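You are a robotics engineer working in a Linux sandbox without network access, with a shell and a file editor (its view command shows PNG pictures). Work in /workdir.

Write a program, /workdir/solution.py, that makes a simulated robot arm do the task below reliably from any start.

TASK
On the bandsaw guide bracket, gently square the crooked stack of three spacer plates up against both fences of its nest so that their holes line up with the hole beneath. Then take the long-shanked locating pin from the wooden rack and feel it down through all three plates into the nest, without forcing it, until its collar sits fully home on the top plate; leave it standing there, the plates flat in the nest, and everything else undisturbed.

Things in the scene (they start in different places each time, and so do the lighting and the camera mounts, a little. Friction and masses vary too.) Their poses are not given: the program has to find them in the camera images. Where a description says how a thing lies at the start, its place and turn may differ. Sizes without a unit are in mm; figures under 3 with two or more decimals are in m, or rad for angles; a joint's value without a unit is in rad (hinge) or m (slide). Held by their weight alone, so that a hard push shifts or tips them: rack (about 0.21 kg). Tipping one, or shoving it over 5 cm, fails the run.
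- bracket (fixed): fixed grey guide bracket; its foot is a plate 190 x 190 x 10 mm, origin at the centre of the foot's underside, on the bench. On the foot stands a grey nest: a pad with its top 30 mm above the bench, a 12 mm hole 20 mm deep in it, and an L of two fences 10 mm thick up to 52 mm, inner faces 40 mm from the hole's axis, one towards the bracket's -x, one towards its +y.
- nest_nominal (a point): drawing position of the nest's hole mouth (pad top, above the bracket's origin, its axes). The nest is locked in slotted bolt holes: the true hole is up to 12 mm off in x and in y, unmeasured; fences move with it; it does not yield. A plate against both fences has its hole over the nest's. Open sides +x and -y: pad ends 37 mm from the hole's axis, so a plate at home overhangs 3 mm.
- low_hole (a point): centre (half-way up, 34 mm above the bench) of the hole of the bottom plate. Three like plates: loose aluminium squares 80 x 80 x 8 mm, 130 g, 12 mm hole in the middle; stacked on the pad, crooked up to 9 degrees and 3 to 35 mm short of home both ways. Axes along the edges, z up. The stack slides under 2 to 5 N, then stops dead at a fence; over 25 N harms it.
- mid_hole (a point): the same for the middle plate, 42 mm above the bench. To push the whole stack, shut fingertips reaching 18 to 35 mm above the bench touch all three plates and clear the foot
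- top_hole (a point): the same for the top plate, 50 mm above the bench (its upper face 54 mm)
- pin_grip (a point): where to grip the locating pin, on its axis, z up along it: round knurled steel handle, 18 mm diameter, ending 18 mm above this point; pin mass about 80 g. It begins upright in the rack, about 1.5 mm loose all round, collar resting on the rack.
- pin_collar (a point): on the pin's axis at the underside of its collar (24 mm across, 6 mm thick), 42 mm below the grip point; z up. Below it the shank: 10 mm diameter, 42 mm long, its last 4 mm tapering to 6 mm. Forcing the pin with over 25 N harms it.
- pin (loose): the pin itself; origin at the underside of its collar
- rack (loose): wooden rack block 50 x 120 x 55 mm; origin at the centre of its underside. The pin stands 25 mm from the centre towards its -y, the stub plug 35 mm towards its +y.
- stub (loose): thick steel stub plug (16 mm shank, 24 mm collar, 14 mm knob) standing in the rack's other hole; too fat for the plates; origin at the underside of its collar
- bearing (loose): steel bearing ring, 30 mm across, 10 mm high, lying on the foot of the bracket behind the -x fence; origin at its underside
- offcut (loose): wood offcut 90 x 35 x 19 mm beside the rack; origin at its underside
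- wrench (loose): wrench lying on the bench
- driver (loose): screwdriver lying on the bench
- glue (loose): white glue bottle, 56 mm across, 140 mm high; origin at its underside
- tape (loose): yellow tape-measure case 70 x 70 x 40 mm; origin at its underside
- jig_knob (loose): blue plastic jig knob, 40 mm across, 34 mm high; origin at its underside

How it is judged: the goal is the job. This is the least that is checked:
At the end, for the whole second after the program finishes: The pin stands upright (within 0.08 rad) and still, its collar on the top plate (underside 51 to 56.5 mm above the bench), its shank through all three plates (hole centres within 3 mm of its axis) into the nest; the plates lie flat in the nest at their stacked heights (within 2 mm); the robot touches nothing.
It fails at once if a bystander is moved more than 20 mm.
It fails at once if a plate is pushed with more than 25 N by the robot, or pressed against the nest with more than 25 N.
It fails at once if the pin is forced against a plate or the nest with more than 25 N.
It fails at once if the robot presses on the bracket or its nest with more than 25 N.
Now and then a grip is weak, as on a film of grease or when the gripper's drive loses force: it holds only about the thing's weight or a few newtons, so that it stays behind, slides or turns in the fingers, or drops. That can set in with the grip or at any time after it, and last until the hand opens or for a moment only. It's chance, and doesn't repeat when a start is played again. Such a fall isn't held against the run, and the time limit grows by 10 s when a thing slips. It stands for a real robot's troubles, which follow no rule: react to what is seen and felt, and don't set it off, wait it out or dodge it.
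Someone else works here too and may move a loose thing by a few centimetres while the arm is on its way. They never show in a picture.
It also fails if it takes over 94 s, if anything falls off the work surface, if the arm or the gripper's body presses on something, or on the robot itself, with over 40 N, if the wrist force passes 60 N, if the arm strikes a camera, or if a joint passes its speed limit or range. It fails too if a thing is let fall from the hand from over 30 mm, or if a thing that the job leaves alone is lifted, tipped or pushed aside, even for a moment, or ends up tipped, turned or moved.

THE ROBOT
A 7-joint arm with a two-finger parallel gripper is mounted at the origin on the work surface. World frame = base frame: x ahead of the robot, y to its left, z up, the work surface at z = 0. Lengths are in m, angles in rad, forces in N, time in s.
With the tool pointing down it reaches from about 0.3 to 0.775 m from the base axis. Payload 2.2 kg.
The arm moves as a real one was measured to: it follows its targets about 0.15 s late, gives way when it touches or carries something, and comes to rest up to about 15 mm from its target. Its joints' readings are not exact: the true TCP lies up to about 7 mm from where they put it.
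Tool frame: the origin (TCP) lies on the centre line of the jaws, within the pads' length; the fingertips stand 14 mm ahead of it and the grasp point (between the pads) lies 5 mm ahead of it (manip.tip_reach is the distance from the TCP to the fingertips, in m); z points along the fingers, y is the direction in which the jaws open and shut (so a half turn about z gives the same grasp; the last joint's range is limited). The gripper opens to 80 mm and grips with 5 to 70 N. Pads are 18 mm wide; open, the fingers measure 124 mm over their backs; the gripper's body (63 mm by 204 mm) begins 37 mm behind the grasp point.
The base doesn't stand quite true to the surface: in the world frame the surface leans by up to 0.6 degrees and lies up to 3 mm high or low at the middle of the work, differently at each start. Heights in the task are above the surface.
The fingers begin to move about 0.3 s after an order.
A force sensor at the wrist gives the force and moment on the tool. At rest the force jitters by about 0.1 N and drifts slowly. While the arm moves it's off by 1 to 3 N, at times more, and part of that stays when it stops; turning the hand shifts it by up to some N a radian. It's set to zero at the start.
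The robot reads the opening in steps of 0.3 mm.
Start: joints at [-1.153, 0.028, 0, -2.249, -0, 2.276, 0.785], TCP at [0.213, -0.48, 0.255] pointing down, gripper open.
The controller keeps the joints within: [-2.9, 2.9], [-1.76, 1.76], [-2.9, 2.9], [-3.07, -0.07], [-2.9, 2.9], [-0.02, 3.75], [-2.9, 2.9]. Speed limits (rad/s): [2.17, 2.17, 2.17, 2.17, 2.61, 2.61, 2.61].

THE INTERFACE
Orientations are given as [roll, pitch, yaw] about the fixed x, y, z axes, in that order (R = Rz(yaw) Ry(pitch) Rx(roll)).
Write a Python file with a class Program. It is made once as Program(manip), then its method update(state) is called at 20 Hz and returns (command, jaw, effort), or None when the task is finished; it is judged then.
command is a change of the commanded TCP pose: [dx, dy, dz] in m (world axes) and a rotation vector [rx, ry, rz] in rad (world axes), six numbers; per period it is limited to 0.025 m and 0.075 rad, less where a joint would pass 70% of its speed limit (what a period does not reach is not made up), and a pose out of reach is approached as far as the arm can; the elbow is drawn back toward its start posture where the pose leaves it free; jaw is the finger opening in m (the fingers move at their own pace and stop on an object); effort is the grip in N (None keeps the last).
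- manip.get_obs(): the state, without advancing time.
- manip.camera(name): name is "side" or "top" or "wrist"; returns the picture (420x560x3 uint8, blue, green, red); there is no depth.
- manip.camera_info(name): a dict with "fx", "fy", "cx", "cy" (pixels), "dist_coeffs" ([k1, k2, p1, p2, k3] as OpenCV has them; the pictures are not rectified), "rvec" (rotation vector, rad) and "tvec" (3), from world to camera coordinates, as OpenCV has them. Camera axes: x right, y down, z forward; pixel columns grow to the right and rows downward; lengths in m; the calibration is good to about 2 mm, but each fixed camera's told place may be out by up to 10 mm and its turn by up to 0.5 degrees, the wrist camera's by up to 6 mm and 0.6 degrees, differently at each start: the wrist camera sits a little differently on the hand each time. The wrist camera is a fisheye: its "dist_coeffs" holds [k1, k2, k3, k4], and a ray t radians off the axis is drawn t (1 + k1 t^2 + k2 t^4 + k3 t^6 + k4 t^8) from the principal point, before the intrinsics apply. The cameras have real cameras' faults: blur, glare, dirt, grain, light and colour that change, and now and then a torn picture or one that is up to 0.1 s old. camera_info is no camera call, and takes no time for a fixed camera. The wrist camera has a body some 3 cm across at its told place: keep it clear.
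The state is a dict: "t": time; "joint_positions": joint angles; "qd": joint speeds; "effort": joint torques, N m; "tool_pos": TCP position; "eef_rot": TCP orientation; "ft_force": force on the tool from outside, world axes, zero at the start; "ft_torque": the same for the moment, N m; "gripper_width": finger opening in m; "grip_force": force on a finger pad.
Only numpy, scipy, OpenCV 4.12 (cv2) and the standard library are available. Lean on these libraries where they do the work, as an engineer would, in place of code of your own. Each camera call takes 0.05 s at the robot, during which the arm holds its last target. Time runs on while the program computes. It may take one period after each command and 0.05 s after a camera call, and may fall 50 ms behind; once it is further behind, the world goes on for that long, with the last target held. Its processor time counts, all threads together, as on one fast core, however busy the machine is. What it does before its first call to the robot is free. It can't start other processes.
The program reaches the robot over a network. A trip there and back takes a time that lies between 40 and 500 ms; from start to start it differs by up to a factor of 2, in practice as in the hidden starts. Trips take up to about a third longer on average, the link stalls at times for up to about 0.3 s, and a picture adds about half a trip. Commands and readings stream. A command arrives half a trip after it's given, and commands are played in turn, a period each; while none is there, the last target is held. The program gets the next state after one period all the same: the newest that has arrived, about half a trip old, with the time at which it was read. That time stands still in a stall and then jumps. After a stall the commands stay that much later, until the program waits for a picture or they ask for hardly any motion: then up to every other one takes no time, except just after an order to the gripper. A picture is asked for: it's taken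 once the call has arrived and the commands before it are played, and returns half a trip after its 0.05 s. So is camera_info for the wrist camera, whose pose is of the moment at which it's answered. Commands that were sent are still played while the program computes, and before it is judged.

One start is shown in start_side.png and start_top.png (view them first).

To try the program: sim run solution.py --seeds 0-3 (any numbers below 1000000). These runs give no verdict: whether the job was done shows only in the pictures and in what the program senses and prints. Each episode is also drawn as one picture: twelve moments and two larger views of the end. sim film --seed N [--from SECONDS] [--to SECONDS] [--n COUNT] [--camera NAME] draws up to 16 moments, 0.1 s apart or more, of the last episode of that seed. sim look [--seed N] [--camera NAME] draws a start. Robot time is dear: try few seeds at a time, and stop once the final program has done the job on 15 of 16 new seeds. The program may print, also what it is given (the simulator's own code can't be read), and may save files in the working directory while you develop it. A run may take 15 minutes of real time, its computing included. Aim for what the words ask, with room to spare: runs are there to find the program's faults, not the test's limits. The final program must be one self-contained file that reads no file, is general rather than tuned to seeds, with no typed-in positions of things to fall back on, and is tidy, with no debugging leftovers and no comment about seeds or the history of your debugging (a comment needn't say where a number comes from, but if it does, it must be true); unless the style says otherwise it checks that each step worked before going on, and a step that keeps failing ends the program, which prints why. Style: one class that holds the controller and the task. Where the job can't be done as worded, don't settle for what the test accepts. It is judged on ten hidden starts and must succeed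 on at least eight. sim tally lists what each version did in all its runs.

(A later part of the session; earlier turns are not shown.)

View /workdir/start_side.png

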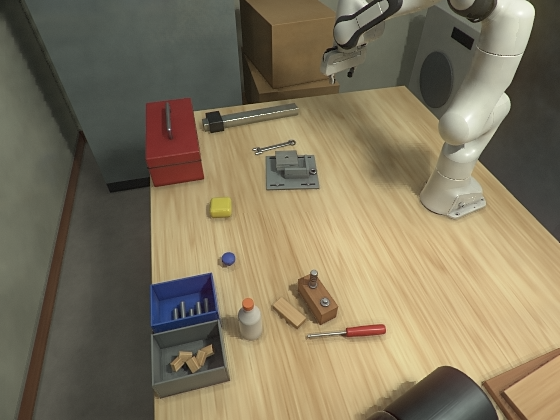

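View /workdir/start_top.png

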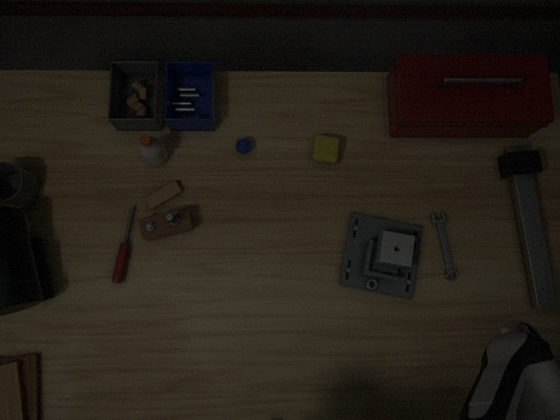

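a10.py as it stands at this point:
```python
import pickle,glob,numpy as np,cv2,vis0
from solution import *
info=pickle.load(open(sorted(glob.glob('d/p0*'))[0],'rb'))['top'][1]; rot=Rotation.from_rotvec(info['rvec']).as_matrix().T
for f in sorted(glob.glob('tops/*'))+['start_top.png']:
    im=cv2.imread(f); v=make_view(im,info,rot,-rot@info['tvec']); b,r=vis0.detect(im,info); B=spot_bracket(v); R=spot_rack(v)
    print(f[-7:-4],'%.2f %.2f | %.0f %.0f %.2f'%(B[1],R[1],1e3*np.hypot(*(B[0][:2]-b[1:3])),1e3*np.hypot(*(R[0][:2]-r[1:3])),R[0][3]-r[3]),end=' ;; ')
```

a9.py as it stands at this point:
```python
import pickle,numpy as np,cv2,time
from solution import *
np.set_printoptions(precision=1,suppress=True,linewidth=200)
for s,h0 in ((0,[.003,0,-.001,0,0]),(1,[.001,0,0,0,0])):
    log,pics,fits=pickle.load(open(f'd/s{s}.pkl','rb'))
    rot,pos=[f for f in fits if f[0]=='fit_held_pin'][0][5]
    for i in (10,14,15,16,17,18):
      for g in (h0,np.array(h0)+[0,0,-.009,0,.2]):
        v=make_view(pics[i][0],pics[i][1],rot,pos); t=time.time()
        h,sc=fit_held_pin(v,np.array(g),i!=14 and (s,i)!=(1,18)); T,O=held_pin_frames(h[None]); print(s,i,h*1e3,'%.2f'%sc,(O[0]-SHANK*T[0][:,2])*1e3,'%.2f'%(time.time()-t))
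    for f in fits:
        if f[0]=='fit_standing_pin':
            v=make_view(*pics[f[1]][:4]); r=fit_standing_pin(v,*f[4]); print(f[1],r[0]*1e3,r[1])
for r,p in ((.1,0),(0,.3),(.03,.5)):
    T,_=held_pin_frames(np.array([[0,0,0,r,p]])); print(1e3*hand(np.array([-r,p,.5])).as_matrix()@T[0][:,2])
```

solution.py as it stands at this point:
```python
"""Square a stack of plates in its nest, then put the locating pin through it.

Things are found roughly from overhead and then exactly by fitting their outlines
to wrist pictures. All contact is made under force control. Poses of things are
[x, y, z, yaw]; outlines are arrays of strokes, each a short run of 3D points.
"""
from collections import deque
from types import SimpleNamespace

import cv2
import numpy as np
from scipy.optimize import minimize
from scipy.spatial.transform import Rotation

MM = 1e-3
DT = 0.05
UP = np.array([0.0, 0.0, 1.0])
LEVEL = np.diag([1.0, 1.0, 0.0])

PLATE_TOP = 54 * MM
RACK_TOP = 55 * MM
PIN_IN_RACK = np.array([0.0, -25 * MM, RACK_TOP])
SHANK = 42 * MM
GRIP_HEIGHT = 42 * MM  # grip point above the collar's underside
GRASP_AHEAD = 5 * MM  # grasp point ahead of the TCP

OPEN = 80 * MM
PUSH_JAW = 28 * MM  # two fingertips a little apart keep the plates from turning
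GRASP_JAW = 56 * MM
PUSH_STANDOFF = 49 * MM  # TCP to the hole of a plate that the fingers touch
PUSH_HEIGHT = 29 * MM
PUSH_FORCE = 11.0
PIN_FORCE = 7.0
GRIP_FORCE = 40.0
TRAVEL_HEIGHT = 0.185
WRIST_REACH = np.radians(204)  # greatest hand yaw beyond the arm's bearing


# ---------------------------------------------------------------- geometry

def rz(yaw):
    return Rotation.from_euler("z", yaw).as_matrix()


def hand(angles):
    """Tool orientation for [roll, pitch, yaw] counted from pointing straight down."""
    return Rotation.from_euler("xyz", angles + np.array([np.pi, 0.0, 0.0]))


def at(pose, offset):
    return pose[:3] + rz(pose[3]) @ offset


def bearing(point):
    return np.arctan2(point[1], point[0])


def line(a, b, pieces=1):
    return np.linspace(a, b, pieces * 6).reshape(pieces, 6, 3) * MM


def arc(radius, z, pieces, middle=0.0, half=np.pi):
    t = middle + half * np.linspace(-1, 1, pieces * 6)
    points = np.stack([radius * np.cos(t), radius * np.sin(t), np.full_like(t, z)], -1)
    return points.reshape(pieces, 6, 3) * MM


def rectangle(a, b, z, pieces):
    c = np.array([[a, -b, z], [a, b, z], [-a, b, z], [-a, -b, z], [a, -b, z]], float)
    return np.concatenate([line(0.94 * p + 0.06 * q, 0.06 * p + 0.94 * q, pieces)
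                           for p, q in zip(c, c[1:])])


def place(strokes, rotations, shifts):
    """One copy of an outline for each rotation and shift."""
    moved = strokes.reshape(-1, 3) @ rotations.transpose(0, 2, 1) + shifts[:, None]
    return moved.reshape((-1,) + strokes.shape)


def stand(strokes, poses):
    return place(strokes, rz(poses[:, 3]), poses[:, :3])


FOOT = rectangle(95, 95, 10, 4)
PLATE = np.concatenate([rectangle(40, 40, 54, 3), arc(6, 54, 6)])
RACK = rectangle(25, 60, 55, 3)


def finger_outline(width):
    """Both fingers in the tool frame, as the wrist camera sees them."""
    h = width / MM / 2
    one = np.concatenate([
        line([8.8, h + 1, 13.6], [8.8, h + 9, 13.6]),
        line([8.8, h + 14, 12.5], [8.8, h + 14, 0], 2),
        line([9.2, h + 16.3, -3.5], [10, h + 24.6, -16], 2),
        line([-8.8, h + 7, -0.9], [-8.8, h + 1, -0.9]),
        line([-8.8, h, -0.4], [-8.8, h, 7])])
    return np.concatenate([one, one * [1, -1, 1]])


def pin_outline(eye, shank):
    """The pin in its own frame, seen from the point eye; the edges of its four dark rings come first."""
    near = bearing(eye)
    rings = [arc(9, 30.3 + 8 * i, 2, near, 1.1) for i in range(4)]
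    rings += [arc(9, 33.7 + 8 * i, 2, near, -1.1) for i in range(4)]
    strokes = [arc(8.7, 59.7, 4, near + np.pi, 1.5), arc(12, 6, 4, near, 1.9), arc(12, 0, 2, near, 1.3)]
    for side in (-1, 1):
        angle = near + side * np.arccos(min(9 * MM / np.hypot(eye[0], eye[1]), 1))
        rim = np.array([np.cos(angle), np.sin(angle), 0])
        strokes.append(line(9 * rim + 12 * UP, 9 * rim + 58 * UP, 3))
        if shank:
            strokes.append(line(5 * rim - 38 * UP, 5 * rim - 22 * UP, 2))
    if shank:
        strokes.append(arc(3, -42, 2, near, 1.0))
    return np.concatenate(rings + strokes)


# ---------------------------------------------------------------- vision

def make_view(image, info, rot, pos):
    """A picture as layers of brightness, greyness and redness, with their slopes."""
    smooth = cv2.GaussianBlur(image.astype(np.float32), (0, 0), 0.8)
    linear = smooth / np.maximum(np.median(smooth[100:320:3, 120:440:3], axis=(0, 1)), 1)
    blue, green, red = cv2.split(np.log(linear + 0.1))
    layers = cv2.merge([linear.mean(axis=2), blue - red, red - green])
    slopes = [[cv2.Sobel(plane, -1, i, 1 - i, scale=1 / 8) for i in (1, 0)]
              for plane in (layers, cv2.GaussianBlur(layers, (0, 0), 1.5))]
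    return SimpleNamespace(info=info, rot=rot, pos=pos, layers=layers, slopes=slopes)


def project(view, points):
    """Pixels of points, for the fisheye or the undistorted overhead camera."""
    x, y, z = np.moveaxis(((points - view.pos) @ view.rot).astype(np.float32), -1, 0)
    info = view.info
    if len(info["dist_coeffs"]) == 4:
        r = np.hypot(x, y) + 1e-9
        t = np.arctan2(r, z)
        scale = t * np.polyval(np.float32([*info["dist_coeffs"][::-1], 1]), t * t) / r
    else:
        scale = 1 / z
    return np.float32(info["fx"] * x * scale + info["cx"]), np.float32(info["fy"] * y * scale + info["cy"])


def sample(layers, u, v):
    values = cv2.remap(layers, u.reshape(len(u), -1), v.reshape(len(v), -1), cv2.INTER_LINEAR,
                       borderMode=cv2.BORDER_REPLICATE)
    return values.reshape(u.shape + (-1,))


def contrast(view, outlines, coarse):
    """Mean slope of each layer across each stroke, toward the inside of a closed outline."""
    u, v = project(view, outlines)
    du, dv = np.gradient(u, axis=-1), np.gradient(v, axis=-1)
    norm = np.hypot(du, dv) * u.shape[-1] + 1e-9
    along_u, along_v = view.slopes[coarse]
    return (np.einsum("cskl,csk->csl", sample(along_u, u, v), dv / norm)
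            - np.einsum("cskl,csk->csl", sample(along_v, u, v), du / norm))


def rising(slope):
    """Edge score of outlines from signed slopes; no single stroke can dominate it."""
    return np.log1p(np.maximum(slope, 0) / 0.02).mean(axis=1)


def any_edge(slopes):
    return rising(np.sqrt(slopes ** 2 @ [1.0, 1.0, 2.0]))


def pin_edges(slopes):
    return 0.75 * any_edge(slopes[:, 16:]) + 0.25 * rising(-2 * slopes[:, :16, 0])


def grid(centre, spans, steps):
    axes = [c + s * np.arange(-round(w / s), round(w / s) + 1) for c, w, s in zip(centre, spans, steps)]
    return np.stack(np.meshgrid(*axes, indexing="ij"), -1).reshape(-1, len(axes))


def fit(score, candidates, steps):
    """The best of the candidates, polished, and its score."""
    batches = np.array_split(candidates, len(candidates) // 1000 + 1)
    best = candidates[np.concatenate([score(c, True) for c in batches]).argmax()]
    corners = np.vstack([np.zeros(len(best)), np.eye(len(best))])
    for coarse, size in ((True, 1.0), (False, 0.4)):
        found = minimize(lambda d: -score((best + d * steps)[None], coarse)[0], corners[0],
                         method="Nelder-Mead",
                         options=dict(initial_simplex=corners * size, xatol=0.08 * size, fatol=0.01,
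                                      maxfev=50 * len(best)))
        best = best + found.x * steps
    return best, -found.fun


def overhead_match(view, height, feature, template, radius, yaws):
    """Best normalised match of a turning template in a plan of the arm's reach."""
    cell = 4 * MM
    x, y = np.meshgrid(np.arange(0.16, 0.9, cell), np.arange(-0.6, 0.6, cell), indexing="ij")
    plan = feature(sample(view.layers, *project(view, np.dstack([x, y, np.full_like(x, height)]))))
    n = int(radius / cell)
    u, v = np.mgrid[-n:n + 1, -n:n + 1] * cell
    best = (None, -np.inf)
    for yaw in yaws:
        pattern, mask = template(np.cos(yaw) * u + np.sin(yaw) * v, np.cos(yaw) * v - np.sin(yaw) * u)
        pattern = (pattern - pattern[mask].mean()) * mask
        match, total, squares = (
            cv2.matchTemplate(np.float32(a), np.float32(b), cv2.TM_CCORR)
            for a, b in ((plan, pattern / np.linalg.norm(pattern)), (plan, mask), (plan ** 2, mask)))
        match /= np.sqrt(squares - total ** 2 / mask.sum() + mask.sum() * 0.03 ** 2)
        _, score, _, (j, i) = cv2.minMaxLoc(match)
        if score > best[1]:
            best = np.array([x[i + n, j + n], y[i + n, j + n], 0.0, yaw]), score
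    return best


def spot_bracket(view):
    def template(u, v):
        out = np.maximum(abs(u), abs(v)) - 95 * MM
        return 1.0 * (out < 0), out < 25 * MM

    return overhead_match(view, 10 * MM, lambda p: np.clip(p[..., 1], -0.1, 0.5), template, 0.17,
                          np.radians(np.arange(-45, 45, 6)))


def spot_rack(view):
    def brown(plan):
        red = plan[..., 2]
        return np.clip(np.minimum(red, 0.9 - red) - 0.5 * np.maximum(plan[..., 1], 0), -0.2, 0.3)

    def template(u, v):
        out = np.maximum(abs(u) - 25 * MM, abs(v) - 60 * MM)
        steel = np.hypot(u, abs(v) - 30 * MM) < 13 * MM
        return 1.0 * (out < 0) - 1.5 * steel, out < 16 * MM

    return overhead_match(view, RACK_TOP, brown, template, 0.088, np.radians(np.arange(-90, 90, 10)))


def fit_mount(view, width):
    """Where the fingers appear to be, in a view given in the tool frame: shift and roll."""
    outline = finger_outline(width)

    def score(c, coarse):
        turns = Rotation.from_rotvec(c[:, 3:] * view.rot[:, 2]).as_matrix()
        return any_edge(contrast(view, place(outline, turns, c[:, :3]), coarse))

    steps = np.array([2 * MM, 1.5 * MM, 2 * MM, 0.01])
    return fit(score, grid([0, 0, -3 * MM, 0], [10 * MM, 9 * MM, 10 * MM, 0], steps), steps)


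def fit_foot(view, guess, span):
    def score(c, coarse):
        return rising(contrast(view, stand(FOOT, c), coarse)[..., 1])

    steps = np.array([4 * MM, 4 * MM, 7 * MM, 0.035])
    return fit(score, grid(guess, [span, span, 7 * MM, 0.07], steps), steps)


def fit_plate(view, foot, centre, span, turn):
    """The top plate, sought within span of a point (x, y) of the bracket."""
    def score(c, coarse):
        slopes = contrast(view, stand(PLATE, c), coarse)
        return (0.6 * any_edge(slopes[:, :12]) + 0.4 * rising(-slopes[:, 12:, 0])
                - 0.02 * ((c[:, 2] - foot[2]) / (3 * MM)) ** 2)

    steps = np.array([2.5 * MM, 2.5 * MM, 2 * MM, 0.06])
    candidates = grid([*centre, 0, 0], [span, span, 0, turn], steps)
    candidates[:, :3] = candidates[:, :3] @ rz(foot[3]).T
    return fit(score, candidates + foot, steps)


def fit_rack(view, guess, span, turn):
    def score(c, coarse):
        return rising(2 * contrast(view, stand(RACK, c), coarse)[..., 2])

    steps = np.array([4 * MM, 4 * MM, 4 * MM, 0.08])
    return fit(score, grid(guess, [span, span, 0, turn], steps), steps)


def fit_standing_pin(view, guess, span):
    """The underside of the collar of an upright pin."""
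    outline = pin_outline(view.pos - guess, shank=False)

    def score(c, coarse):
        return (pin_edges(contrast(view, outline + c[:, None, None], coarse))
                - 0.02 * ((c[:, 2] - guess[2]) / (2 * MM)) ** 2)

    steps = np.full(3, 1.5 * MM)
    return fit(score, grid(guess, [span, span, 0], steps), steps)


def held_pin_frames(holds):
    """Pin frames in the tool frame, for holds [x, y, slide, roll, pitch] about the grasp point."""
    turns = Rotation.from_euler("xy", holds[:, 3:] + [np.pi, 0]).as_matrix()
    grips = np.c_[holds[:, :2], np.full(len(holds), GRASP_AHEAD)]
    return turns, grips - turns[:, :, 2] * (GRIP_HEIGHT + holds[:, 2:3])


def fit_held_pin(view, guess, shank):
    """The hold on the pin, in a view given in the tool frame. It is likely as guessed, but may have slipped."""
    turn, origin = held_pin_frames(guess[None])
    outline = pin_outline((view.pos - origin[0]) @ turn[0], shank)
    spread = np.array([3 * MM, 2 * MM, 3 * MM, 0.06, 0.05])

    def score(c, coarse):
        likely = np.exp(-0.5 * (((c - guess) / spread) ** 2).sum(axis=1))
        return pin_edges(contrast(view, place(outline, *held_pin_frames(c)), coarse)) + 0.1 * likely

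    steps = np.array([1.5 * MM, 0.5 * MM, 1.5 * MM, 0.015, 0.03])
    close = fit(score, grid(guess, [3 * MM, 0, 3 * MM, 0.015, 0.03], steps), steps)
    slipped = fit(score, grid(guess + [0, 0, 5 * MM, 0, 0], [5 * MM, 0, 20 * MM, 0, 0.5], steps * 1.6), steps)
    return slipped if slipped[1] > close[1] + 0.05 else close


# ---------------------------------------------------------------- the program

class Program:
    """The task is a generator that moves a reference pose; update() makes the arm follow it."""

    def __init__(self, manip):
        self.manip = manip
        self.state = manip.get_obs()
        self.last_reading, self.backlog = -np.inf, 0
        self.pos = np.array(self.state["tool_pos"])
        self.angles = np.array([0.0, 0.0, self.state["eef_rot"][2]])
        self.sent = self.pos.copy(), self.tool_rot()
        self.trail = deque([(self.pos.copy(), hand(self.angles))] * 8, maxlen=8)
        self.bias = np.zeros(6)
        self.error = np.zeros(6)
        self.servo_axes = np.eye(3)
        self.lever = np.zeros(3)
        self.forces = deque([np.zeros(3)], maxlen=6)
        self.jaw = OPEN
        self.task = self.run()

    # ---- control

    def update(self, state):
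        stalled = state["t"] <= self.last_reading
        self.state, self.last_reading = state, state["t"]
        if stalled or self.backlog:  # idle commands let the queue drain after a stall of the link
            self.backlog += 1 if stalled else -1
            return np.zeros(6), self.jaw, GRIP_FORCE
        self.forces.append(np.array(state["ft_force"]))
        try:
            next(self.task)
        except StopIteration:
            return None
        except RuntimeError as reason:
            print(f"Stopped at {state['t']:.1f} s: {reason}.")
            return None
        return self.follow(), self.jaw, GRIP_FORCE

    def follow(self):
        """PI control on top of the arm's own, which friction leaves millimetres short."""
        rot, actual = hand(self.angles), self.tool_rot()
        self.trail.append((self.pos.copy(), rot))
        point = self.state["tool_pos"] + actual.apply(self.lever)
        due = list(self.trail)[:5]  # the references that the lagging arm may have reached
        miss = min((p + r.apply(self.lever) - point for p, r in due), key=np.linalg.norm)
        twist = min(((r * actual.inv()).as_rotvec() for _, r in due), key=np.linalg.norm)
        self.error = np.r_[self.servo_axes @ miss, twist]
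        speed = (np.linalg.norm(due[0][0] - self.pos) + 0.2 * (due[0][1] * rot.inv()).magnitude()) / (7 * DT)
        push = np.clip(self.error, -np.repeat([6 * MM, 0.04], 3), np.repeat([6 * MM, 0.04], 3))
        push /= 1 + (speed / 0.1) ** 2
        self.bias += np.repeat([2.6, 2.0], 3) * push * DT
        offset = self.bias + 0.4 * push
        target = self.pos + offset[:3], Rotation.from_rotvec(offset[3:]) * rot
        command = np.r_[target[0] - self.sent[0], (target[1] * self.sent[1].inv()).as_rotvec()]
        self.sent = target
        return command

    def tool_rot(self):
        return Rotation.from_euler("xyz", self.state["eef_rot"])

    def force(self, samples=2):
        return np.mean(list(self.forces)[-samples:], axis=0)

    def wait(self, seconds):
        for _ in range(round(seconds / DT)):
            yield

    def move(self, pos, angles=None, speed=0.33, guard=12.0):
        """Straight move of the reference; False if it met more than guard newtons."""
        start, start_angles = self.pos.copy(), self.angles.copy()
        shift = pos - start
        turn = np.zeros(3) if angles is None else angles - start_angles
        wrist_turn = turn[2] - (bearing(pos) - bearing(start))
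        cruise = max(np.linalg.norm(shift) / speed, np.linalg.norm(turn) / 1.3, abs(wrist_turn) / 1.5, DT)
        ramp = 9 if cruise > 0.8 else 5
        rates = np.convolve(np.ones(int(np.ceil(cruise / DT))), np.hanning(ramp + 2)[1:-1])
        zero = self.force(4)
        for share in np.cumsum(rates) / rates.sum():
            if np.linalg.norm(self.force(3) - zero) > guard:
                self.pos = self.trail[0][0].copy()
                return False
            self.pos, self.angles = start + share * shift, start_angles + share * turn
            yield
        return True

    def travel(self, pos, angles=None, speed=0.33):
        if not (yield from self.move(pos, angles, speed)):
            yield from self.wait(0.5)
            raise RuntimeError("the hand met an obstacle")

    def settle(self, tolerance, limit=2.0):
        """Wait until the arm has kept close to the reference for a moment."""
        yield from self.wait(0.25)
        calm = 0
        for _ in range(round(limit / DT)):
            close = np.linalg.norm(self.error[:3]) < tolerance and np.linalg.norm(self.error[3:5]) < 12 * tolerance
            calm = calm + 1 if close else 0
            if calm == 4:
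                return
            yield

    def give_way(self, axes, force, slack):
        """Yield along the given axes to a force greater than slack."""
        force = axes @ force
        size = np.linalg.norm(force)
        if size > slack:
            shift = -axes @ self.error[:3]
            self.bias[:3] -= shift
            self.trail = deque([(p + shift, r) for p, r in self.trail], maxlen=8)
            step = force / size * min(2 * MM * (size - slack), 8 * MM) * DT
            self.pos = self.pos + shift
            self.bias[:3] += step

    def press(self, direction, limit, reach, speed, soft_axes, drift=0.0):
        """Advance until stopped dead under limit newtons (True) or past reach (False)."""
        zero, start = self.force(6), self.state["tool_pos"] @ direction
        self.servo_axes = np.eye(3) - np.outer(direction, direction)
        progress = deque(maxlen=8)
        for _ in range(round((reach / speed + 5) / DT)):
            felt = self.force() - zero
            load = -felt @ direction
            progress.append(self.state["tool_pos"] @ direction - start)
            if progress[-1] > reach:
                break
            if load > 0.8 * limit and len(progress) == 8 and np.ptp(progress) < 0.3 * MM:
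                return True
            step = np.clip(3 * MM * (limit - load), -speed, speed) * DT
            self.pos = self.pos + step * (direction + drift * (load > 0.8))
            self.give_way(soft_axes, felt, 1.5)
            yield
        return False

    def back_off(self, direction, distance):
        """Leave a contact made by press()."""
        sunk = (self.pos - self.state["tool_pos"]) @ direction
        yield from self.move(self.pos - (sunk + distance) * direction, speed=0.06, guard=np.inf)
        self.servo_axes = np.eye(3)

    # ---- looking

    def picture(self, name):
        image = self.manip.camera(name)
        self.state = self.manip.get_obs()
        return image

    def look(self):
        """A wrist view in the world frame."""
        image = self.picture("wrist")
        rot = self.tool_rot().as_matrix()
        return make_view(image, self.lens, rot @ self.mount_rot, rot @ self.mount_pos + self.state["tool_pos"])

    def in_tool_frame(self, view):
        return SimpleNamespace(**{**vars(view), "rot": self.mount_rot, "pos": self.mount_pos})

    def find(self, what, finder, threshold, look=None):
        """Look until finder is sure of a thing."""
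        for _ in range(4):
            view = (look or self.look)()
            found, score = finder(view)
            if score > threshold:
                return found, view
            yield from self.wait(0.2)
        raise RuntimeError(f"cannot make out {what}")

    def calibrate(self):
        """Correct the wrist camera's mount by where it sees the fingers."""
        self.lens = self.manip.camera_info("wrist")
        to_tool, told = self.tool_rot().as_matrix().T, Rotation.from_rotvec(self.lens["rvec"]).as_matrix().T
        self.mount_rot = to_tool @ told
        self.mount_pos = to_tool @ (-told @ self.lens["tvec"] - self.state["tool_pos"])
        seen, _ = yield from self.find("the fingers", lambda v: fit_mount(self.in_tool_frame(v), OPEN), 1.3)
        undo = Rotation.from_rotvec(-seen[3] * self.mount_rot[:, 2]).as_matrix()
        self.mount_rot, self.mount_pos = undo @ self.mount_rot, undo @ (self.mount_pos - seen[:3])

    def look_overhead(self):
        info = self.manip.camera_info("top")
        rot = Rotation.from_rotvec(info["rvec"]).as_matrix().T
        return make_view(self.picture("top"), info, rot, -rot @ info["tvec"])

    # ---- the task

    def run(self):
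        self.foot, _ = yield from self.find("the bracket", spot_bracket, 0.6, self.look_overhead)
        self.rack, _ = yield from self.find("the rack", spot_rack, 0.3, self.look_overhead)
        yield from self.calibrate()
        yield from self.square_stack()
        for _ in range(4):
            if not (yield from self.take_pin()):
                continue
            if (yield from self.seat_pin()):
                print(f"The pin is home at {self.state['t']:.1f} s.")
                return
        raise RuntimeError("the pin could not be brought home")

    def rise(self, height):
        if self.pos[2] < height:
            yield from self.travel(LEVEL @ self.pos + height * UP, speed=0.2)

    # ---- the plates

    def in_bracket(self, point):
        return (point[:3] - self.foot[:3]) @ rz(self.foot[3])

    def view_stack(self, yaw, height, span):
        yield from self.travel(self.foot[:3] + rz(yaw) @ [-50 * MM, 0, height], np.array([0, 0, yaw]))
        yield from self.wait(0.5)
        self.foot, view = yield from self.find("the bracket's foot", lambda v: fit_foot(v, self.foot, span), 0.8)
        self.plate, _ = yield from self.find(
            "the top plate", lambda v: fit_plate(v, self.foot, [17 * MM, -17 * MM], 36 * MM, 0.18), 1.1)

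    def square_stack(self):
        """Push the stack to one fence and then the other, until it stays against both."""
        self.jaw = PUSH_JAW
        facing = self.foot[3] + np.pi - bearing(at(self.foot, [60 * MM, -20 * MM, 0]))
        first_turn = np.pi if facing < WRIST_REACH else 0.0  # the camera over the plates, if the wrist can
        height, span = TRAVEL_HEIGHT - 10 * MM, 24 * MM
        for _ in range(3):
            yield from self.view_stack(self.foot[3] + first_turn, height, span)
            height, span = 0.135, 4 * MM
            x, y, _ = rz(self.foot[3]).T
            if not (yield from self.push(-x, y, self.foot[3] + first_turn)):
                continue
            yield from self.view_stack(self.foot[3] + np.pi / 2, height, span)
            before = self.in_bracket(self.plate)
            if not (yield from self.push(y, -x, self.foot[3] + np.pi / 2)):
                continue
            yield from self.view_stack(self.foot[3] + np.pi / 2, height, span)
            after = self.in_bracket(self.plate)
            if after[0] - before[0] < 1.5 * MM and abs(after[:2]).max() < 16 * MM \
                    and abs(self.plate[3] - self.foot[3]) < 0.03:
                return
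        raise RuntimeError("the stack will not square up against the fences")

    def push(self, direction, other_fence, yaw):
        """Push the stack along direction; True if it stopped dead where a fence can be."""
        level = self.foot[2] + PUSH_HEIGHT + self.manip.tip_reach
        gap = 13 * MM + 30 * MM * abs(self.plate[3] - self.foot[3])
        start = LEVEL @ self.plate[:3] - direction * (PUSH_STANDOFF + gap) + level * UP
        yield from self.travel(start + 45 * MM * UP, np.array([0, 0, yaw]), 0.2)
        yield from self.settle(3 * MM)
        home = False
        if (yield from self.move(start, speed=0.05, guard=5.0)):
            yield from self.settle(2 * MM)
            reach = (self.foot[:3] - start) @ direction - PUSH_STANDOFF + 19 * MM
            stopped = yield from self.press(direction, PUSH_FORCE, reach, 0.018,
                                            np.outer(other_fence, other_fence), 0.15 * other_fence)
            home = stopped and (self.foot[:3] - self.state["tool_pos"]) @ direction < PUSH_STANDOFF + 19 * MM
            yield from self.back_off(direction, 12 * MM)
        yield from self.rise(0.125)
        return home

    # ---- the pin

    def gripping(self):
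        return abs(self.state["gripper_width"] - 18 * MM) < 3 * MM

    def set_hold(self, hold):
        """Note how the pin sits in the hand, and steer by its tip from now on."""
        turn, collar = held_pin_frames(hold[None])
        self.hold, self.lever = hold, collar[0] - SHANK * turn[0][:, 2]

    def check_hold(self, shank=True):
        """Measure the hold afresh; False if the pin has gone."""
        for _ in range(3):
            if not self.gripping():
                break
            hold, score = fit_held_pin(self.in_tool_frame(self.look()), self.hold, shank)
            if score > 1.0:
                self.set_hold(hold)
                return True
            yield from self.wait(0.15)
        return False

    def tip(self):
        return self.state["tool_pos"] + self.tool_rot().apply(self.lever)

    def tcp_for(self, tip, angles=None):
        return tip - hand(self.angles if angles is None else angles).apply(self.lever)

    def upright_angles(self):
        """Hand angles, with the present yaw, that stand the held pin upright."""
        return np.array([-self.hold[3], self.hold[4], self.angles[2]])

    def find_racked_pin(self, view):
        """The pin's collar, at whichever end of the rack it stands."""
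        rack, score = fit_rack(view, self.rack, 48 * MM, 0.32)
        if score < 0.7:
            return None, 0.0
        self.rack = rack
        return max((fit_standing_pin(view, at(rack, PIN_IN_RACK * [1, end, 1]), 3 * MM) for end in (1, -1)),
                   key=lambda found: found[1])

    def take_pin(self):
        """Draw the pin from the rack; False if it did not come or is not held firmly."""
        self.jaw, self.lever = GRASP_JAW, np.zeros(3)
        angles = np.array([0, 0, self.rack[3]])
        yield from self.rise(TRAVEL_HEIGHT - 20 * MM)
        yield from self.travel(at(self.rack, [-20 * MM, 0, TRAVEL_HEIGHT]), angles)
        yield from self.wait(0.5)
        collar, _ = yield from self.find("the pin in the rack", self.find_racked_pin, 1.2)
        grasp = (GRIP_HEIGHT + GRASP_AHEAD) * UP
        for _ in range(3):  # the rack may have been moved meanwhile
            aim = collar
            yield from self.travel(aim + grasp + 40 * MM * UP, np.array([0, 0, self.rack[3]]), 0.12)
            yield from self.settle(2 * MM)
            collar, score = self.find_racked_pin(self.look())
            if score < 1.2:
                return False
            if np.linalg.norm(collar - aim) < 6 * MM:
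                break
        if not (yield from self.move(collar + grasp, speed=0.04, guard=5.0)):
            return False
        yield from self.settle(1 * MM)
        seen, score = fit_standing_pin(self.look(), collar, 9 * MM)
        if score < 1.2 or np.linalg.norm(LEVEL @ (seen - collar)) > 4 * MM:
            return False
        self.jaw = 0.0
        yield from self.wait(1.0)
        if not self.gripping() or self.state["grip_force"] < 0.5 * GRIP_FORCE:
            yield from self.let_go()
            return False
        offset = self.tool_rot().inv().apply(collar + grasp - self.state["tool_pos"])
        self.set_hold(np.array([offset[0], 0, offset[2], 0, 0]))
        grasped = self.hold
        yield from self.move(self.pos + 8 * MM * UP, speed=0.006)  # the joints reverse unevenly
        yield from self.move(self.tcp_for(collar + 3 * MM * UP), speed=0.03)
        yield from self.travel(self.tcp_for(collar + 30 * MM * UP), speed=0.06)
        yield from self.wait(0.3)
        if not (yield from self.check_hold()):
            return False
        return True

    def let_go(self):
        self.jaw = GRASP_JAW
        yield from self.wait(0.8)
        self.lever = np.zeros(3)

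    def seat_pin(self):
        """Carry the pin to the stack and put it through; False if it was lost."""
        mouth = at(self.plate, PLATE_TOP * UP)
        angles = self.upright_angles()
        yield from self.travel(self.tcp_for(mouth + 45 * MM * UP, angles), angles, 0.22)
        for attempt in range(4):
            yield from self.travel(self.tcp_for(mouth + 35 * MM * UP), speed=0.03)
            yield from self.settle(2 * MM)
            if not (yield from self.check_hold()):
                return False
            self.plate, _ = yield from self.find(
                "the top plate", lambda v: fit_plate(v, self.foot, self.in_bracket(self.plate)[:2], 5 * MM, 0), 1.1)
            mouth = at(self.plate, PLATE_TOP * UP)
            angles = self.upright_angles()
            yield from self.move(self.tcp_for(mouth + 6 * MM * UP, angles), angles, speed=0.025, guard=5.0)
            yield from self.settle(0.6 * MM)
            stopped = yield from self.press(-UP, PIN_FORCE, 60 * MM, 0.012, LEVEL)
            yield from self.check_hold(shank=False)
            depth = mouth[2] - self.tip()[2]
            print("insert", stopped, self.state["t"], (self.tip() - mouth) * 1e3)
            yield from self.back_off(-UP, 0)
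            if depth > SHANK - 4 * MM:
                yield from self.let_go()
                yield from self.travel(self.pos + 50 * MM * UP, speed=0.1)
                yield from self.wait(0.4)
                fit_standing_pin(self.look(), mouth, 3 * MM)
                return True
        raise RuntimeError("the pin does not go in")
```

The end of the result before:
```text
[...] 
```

```bash
cd /workdir; cat > a11.py <<'E'
import pickle,glob,numpy as np,cv2
from solution import *
info=pickle.load(open(sorted(glob.glob('d/p0*'))[0],'rb'))['top'][1]; rot=Rotation.from_rotvec(info['rvec']).as_matrix().T
out=[]
for k in (3,13,38,28,25,11):
    im=cv2.imread('tops/%03d.png'%k); v=make_view(im,info,rot,-rot@info['tvec']); L=v.layers[110:310,90:470]
    g=lambda a: cv2.cvtColor(np.clip(a,0,255).astype('u1'),cv2.COLOR_GRAY2BGR)
    out.append(np.hstack([im[110:310,90:470],g(L[...,0]*128),g(128+L[...,1]*250),g(128+L[...,2]*350)]))
cv2.imwrite('m.png',cv2.resize(np.vstack(out),None,fx=1.3,fy=1.3))
E
python3 a11.py
```

View /workdir/m.png

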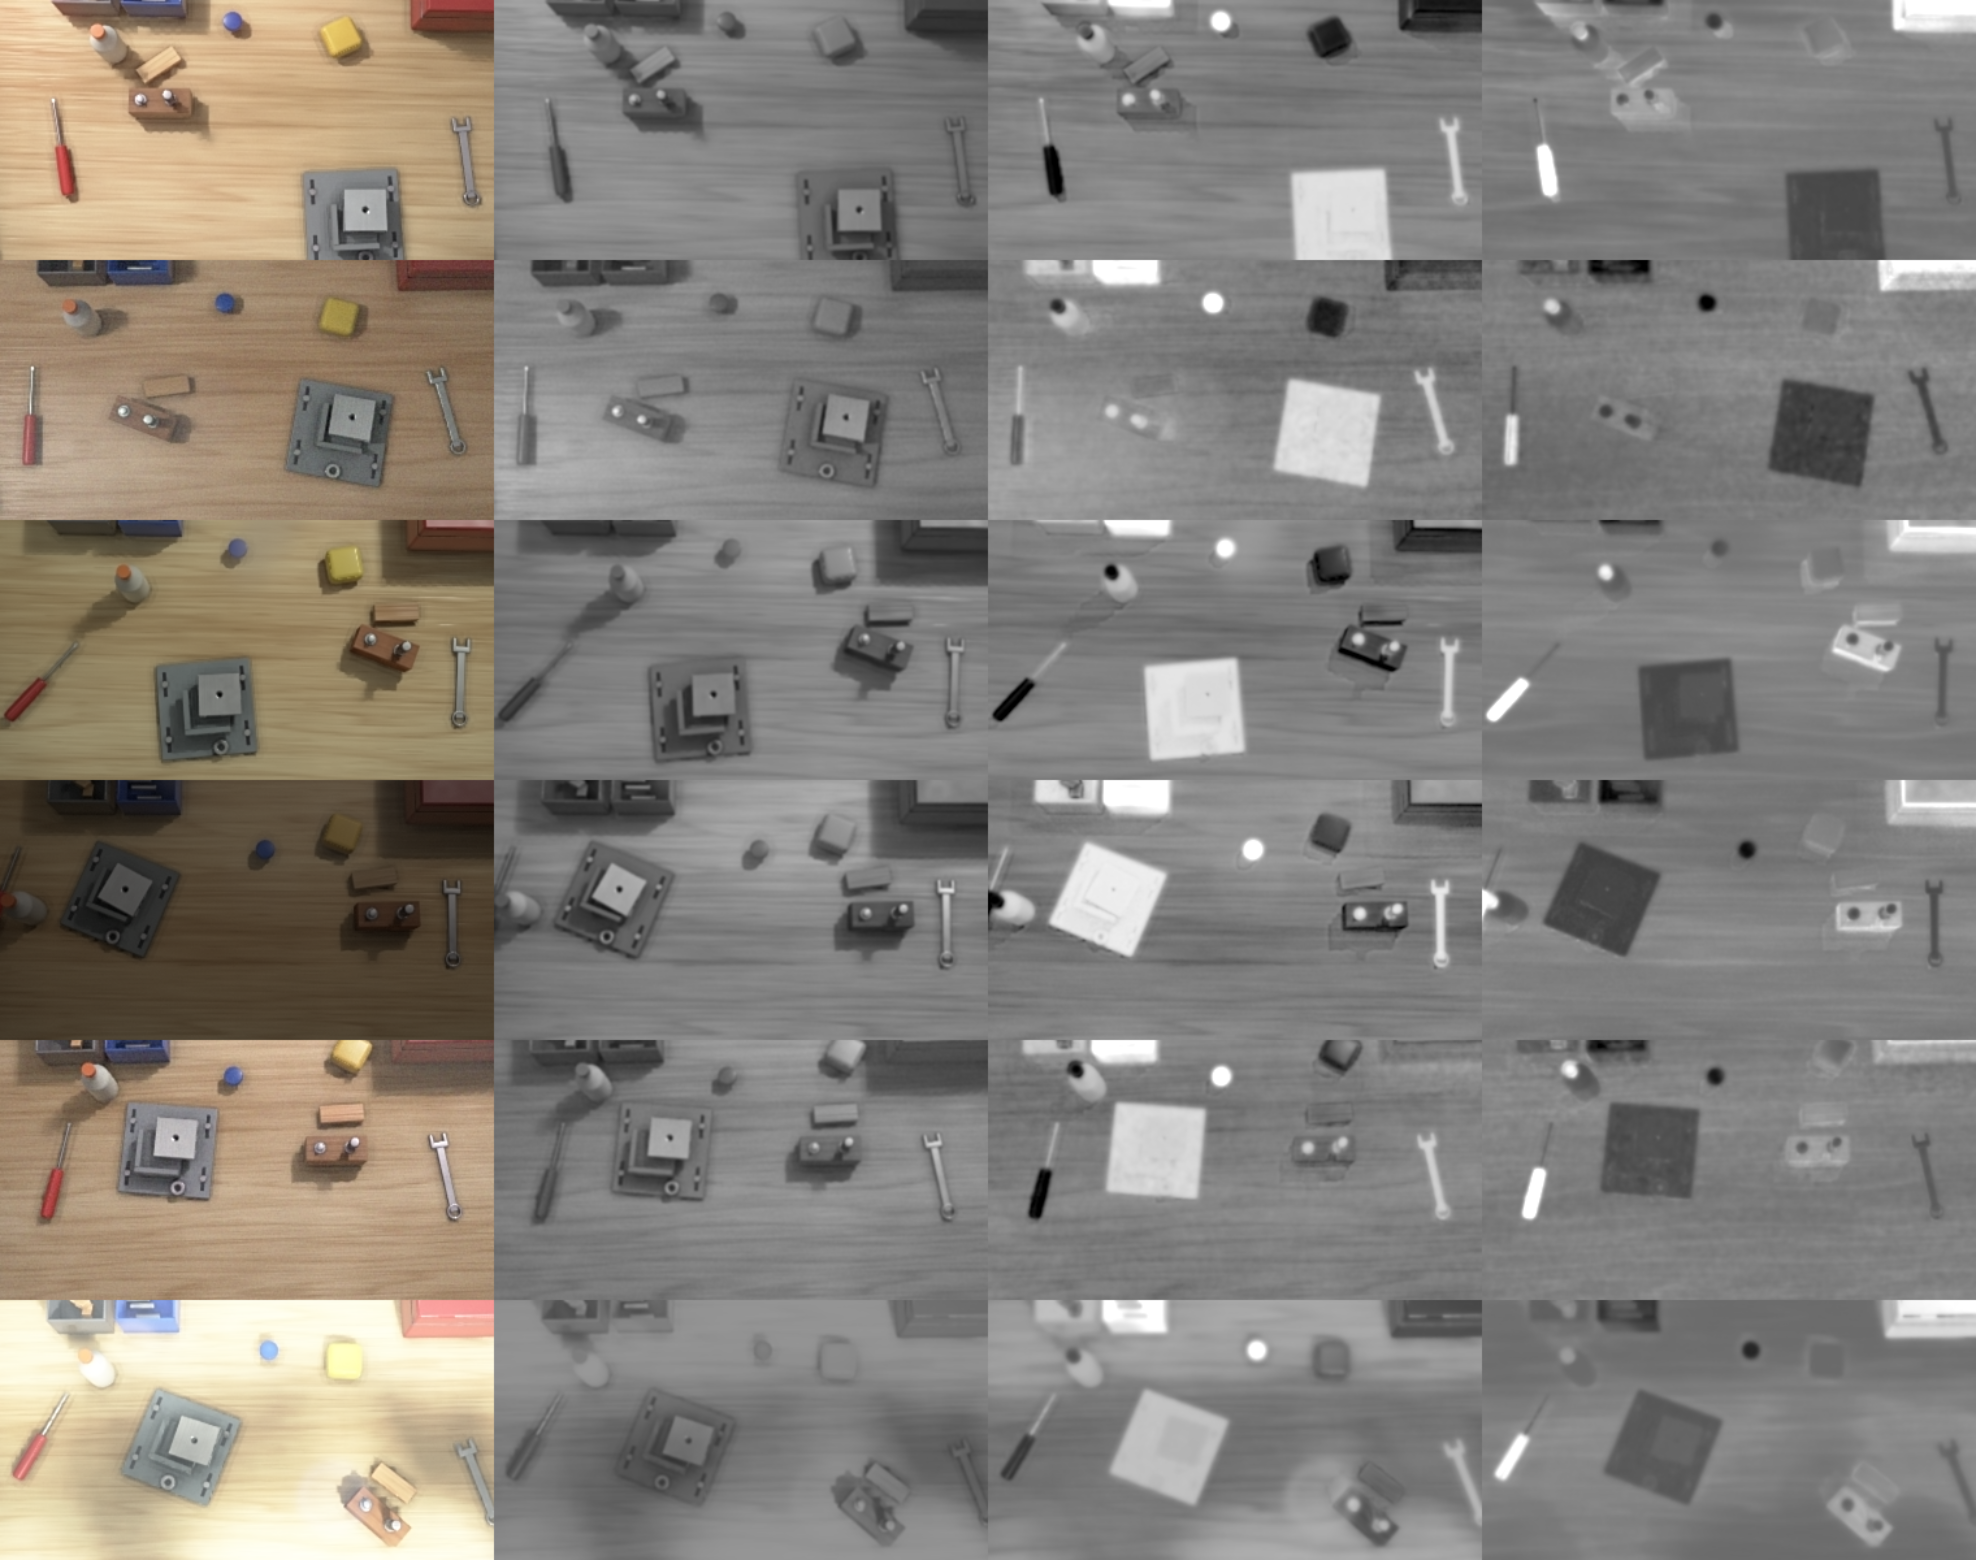

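```bash
cd /workdir; cat > ed.py <<'E'
s=open('solution.py').read()
def between(a,b,new):
    global s
    i=s.index(a); j=s.index(b,i) if b else len(s)
    s=s[:i]+new+s[j:]
def rep(a,b):
    global s
    assert s.count(a)==1,(s.count(a),a)
    s=s.replace(a,b)
def save(): open('solution.py','w').write(s)
E
python3 - <<'E'
from ed import *
between('def fit(score','def fit_mount','''def fit(score, candidates, steps, starts=1):
    """The best of the candidates, polished, and its score."""
    batches = np.array_split(candidates, len(candidates) // 1000 + 1)
    values = np.concatenate([score(c, True) for c in batches])
    corners = np.vstack([np.zeros(len(steps)), np.eye(len(steps))])
    results = []
    for _ in range(starts):
        best = candidates[values.argmax()]
        values[(abs(candidates - best) < 3.5 * steps).all(axis=1)] = -np.inf
        for coarse, size in ((True, 1.0), (False, 0.4)):
            options = dict(initial_simplex=corners * size, xatol=0.08 * size, fatol=0.01, maxfev=50 * len(steps))
            found = minimize(lambda d: -score((best + d * steps)[None], coarse)[0], corners[0],
                             method="Nelder-Mead", options=options)
            best = best + found.x * steps
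        results.append((best, -found.fun))
    return max(results, key=lambda result: result[1])


def correlate(plane, pattern, mask):
    """Normalised correlation under a mask, damped where the plane is nearly flat."""
    pattern = (pattern - pattern[mask].mean()) * mask
    match, total, squares = (
        cv2.matchTemplate(np.float32(a), np.float32(b), cv2.TM_CCORR)
        for a, b in ((plane, pattern / np.linalg.norm(pattern)), (plane, mask), (plane ** 2, mask)))
    return match / np.sqrt(squares - total ** 2 / mask.sum() + mask.sum() * 0.03 ** 2)


def overhead_match(view, height, match, radius, yaws):
    """Best pose for match(plan, u, v) in a plan of the arm's reach; u, v are the thing's own axes."""
    cell = 4 * MM
    x, y = np.meshgrid(np.arange(0.2, 0.88, cell), np.arange(-0.56, 0.56, cell), indexing="ij")
    plan = sample(view.layers, *project(view, np.dstack([x, y, np.full_like(x, height)])))
    n = int(radius / cell)
    a, b = np.mgrid[-n:n + 1, -n:n + 1] * cell
    best = None, -np.inf
    for yaw in yaws:
        scores = match(plan, np.cos(yaw) * a + np.sin(yaw) * b, np.cos(yaw) * b - np.sin(yaw) * a)
        _, score, _, (j, i) = cv2.minMaxLoc(scores)
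        if score > best[1]:
            best = np.array([x[i + n, j + n], y[i + n, j + n], 0.0, yaw]), score
    return best


def spot_bracket(view):
    """A grey square; its open sides are taken to be those farther from the robot and to its right."""
    def match(plan, u, v):
        out = np.maximum(abs(u), abs(v)) - 95 * MM
        return correlate(np.clip(plan[..., 1], -0.1, 0.5), 1.0 * (out < 0), out < 25 * MM)

    return overhead_match(view, 10 * MM, match, 0.16, np.radians(np.arange(-45, 45, 6)))


def spot_rack(view):
    """A dark, reddish block with two steel heads on it."""
    def match(plan, u, v):
        out = np.maximum(abs(u) - 25 * MM, abs(v) - 60 * MM)
        steel = np.hypot(u, abs(v) - 30 * MM) < 12 * MM
        return (correlate(plan[..., 0], -1.0 * (out < 0), (out < 16 * MM) & ~steel)
                + correlate(np.clip(plan[..., 1], -0.5, 0.5), 1.0 * steel, out < 4 * MM)
                + correlate(np.clip(plan[..., 2], -0.3, 0.4), (out < 0) - 1.5 * steel, out < 16 * MM)) / 3

    return overhead_match(view, RACK_TOP, match, 0.088, np.radians(np.arange(-90, 90, 12)))


''')
rep("rising(2 * contrast(view, stand(RACK, c), coarse)[..., 2])","rising(contrast(view, stand(RACK, c), coarse) @ [-0.5, 0.0, 2.0])")
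rep("steps * 1.6), steps)","steps * 1.6), steps, 3)")
rep('''        return max((fit_standing_pin(view, at(rack, PIN_IN_RACK * [1, end, 1]), 3 * MM) for end in (1, -1)),
                   key=lambda found: found[1])
''','''        found = []
        for end in (1, -1):
            hole = at(rack, PIN_IN_RACK * [1, end, 1])
            collar, score = fit_standing_pin(view, hole, 3 * MM)
            found.append((collar, score - 0.06 * max(np.linalg.norm(collar - hole) / MM - 4, 0)))
        return max(found, key=lambda result: result[1])
''')
save()
E
for s in $(seq 48 97); do f=$(sim look --seed $s --camera top | awk '{print $2}'); mv $f tops/$(printf %03d $s).png; done
cat > a10.py <<'E'
import pickle,glob,numpy as np,cv2,time
from solution import *
info=pickle.load(open(sorted(glob.glob('d/p0*'))[0],'rb'))['top'][1]; rot=Rotation.from_rotvec(info['rvec']).as_matrix().T
out=[];S=[]
for f in sorted(glob.glob('tops/*'))+['start_top.png']:
    im=cv2.imread(f); t=time.time(); v=make_view(im,info,rot,-rot@info['tvec']); B=spot_bracket(v); R=spot_rack(v); t=time.time()-t
    u,w=project(v,R[0][:3]+RACK_TOP*UP); u=int(u);w=int(w)
    v.layers[w-35:w+35,u-35:u+35]=[1,0,0]; R2=spot_rack(v); S.append((B[1],R[1],R2[1],B[0][3],R[0][3],np.linalg.norm(B[0][:2]-R[0][:2]),t))
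    im=np.clip(im*(130/np.median(im)),0,255).astype('u1'); im=cv2.resize(im[w-40:w+40,u-40:u+40],None,fx=2,fy=2); cv2.putText(im,'%s %.2f'%(f[-7:-4],R[1]),(2,14),0,.5,(255,0,0)); out.append(im)
S=np.array(S); print(S.min(0).round(2),S.max(0).round(2),(S[:,1]-S[:,2]).min())
cv2.imwrite('m.png',np.vstack([np.hstack(out[k:k+11]) for k in range(0,99,11)]))
E
python3 a10.py; python3 a9.py | head -12
```

View /workdir/m.png

```text
[ 0.73  0.36  0.26 -0.47 -1.15  0.2   0.13] [0.95 0.77 0.44 0.37 1.36 0.6  0.26] -0.01087528403403304
0 10 [  11.5   -6.8  -16.6  130.5 -325.7] 0.81 [ -9.9 -15.5  68.3] 0.22
0 10 [  14.6   -1.   -21.5  -86.4 -373. ] 0.79 [-8.1  4.4 62.9] 0.16
0 14 [  3.4   0.    0.8 -19.6  -6.1] 1.78 [ 2.9  1.7 89.7] 0.15
0 14 [  2.8   0.    1.4 -22.6 -10.6] 1.71 [ 1.9  2.  90.3] 0.17
0 15 [  3.3   0.1   0.7 -26.3  -3.2] 2.06 [ 3.   2.4 89.7] 0.16
0 15 [  2.8   0.1   1.2 -29.8   0. ] 1.98 [ 2.8  2.7 90.2] 0.18
0 16 [  3.4   0.1   0.6 -36.1   8.1] 1.92 [ 4.1  3.1 89.5] 0.15
0 16 [  3.    0.1   0.9 -32.9  -7.7] 1.85 [ 2.4  2.9 89.9] 0.17
0 17 [  3.2   0.2   0.9 -28.6   3.4] 2.01 [ 3.5  2.6 89.8] 0.16
0 17 [  3.1   0.1   0.9 -31.    2.4] 1.94 [ 3.3  2.8 89.9] 0.17
0 18 [  3.4   0.1   0.6 -28.9  -8.6] 1.88 [ 2.7  2.6 89.6] 0.17
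0 18 [  2.6   0.2   1.5 -28.8  -5.6] 1.80 [ 2.1  2.7 90.5] 0.19
```

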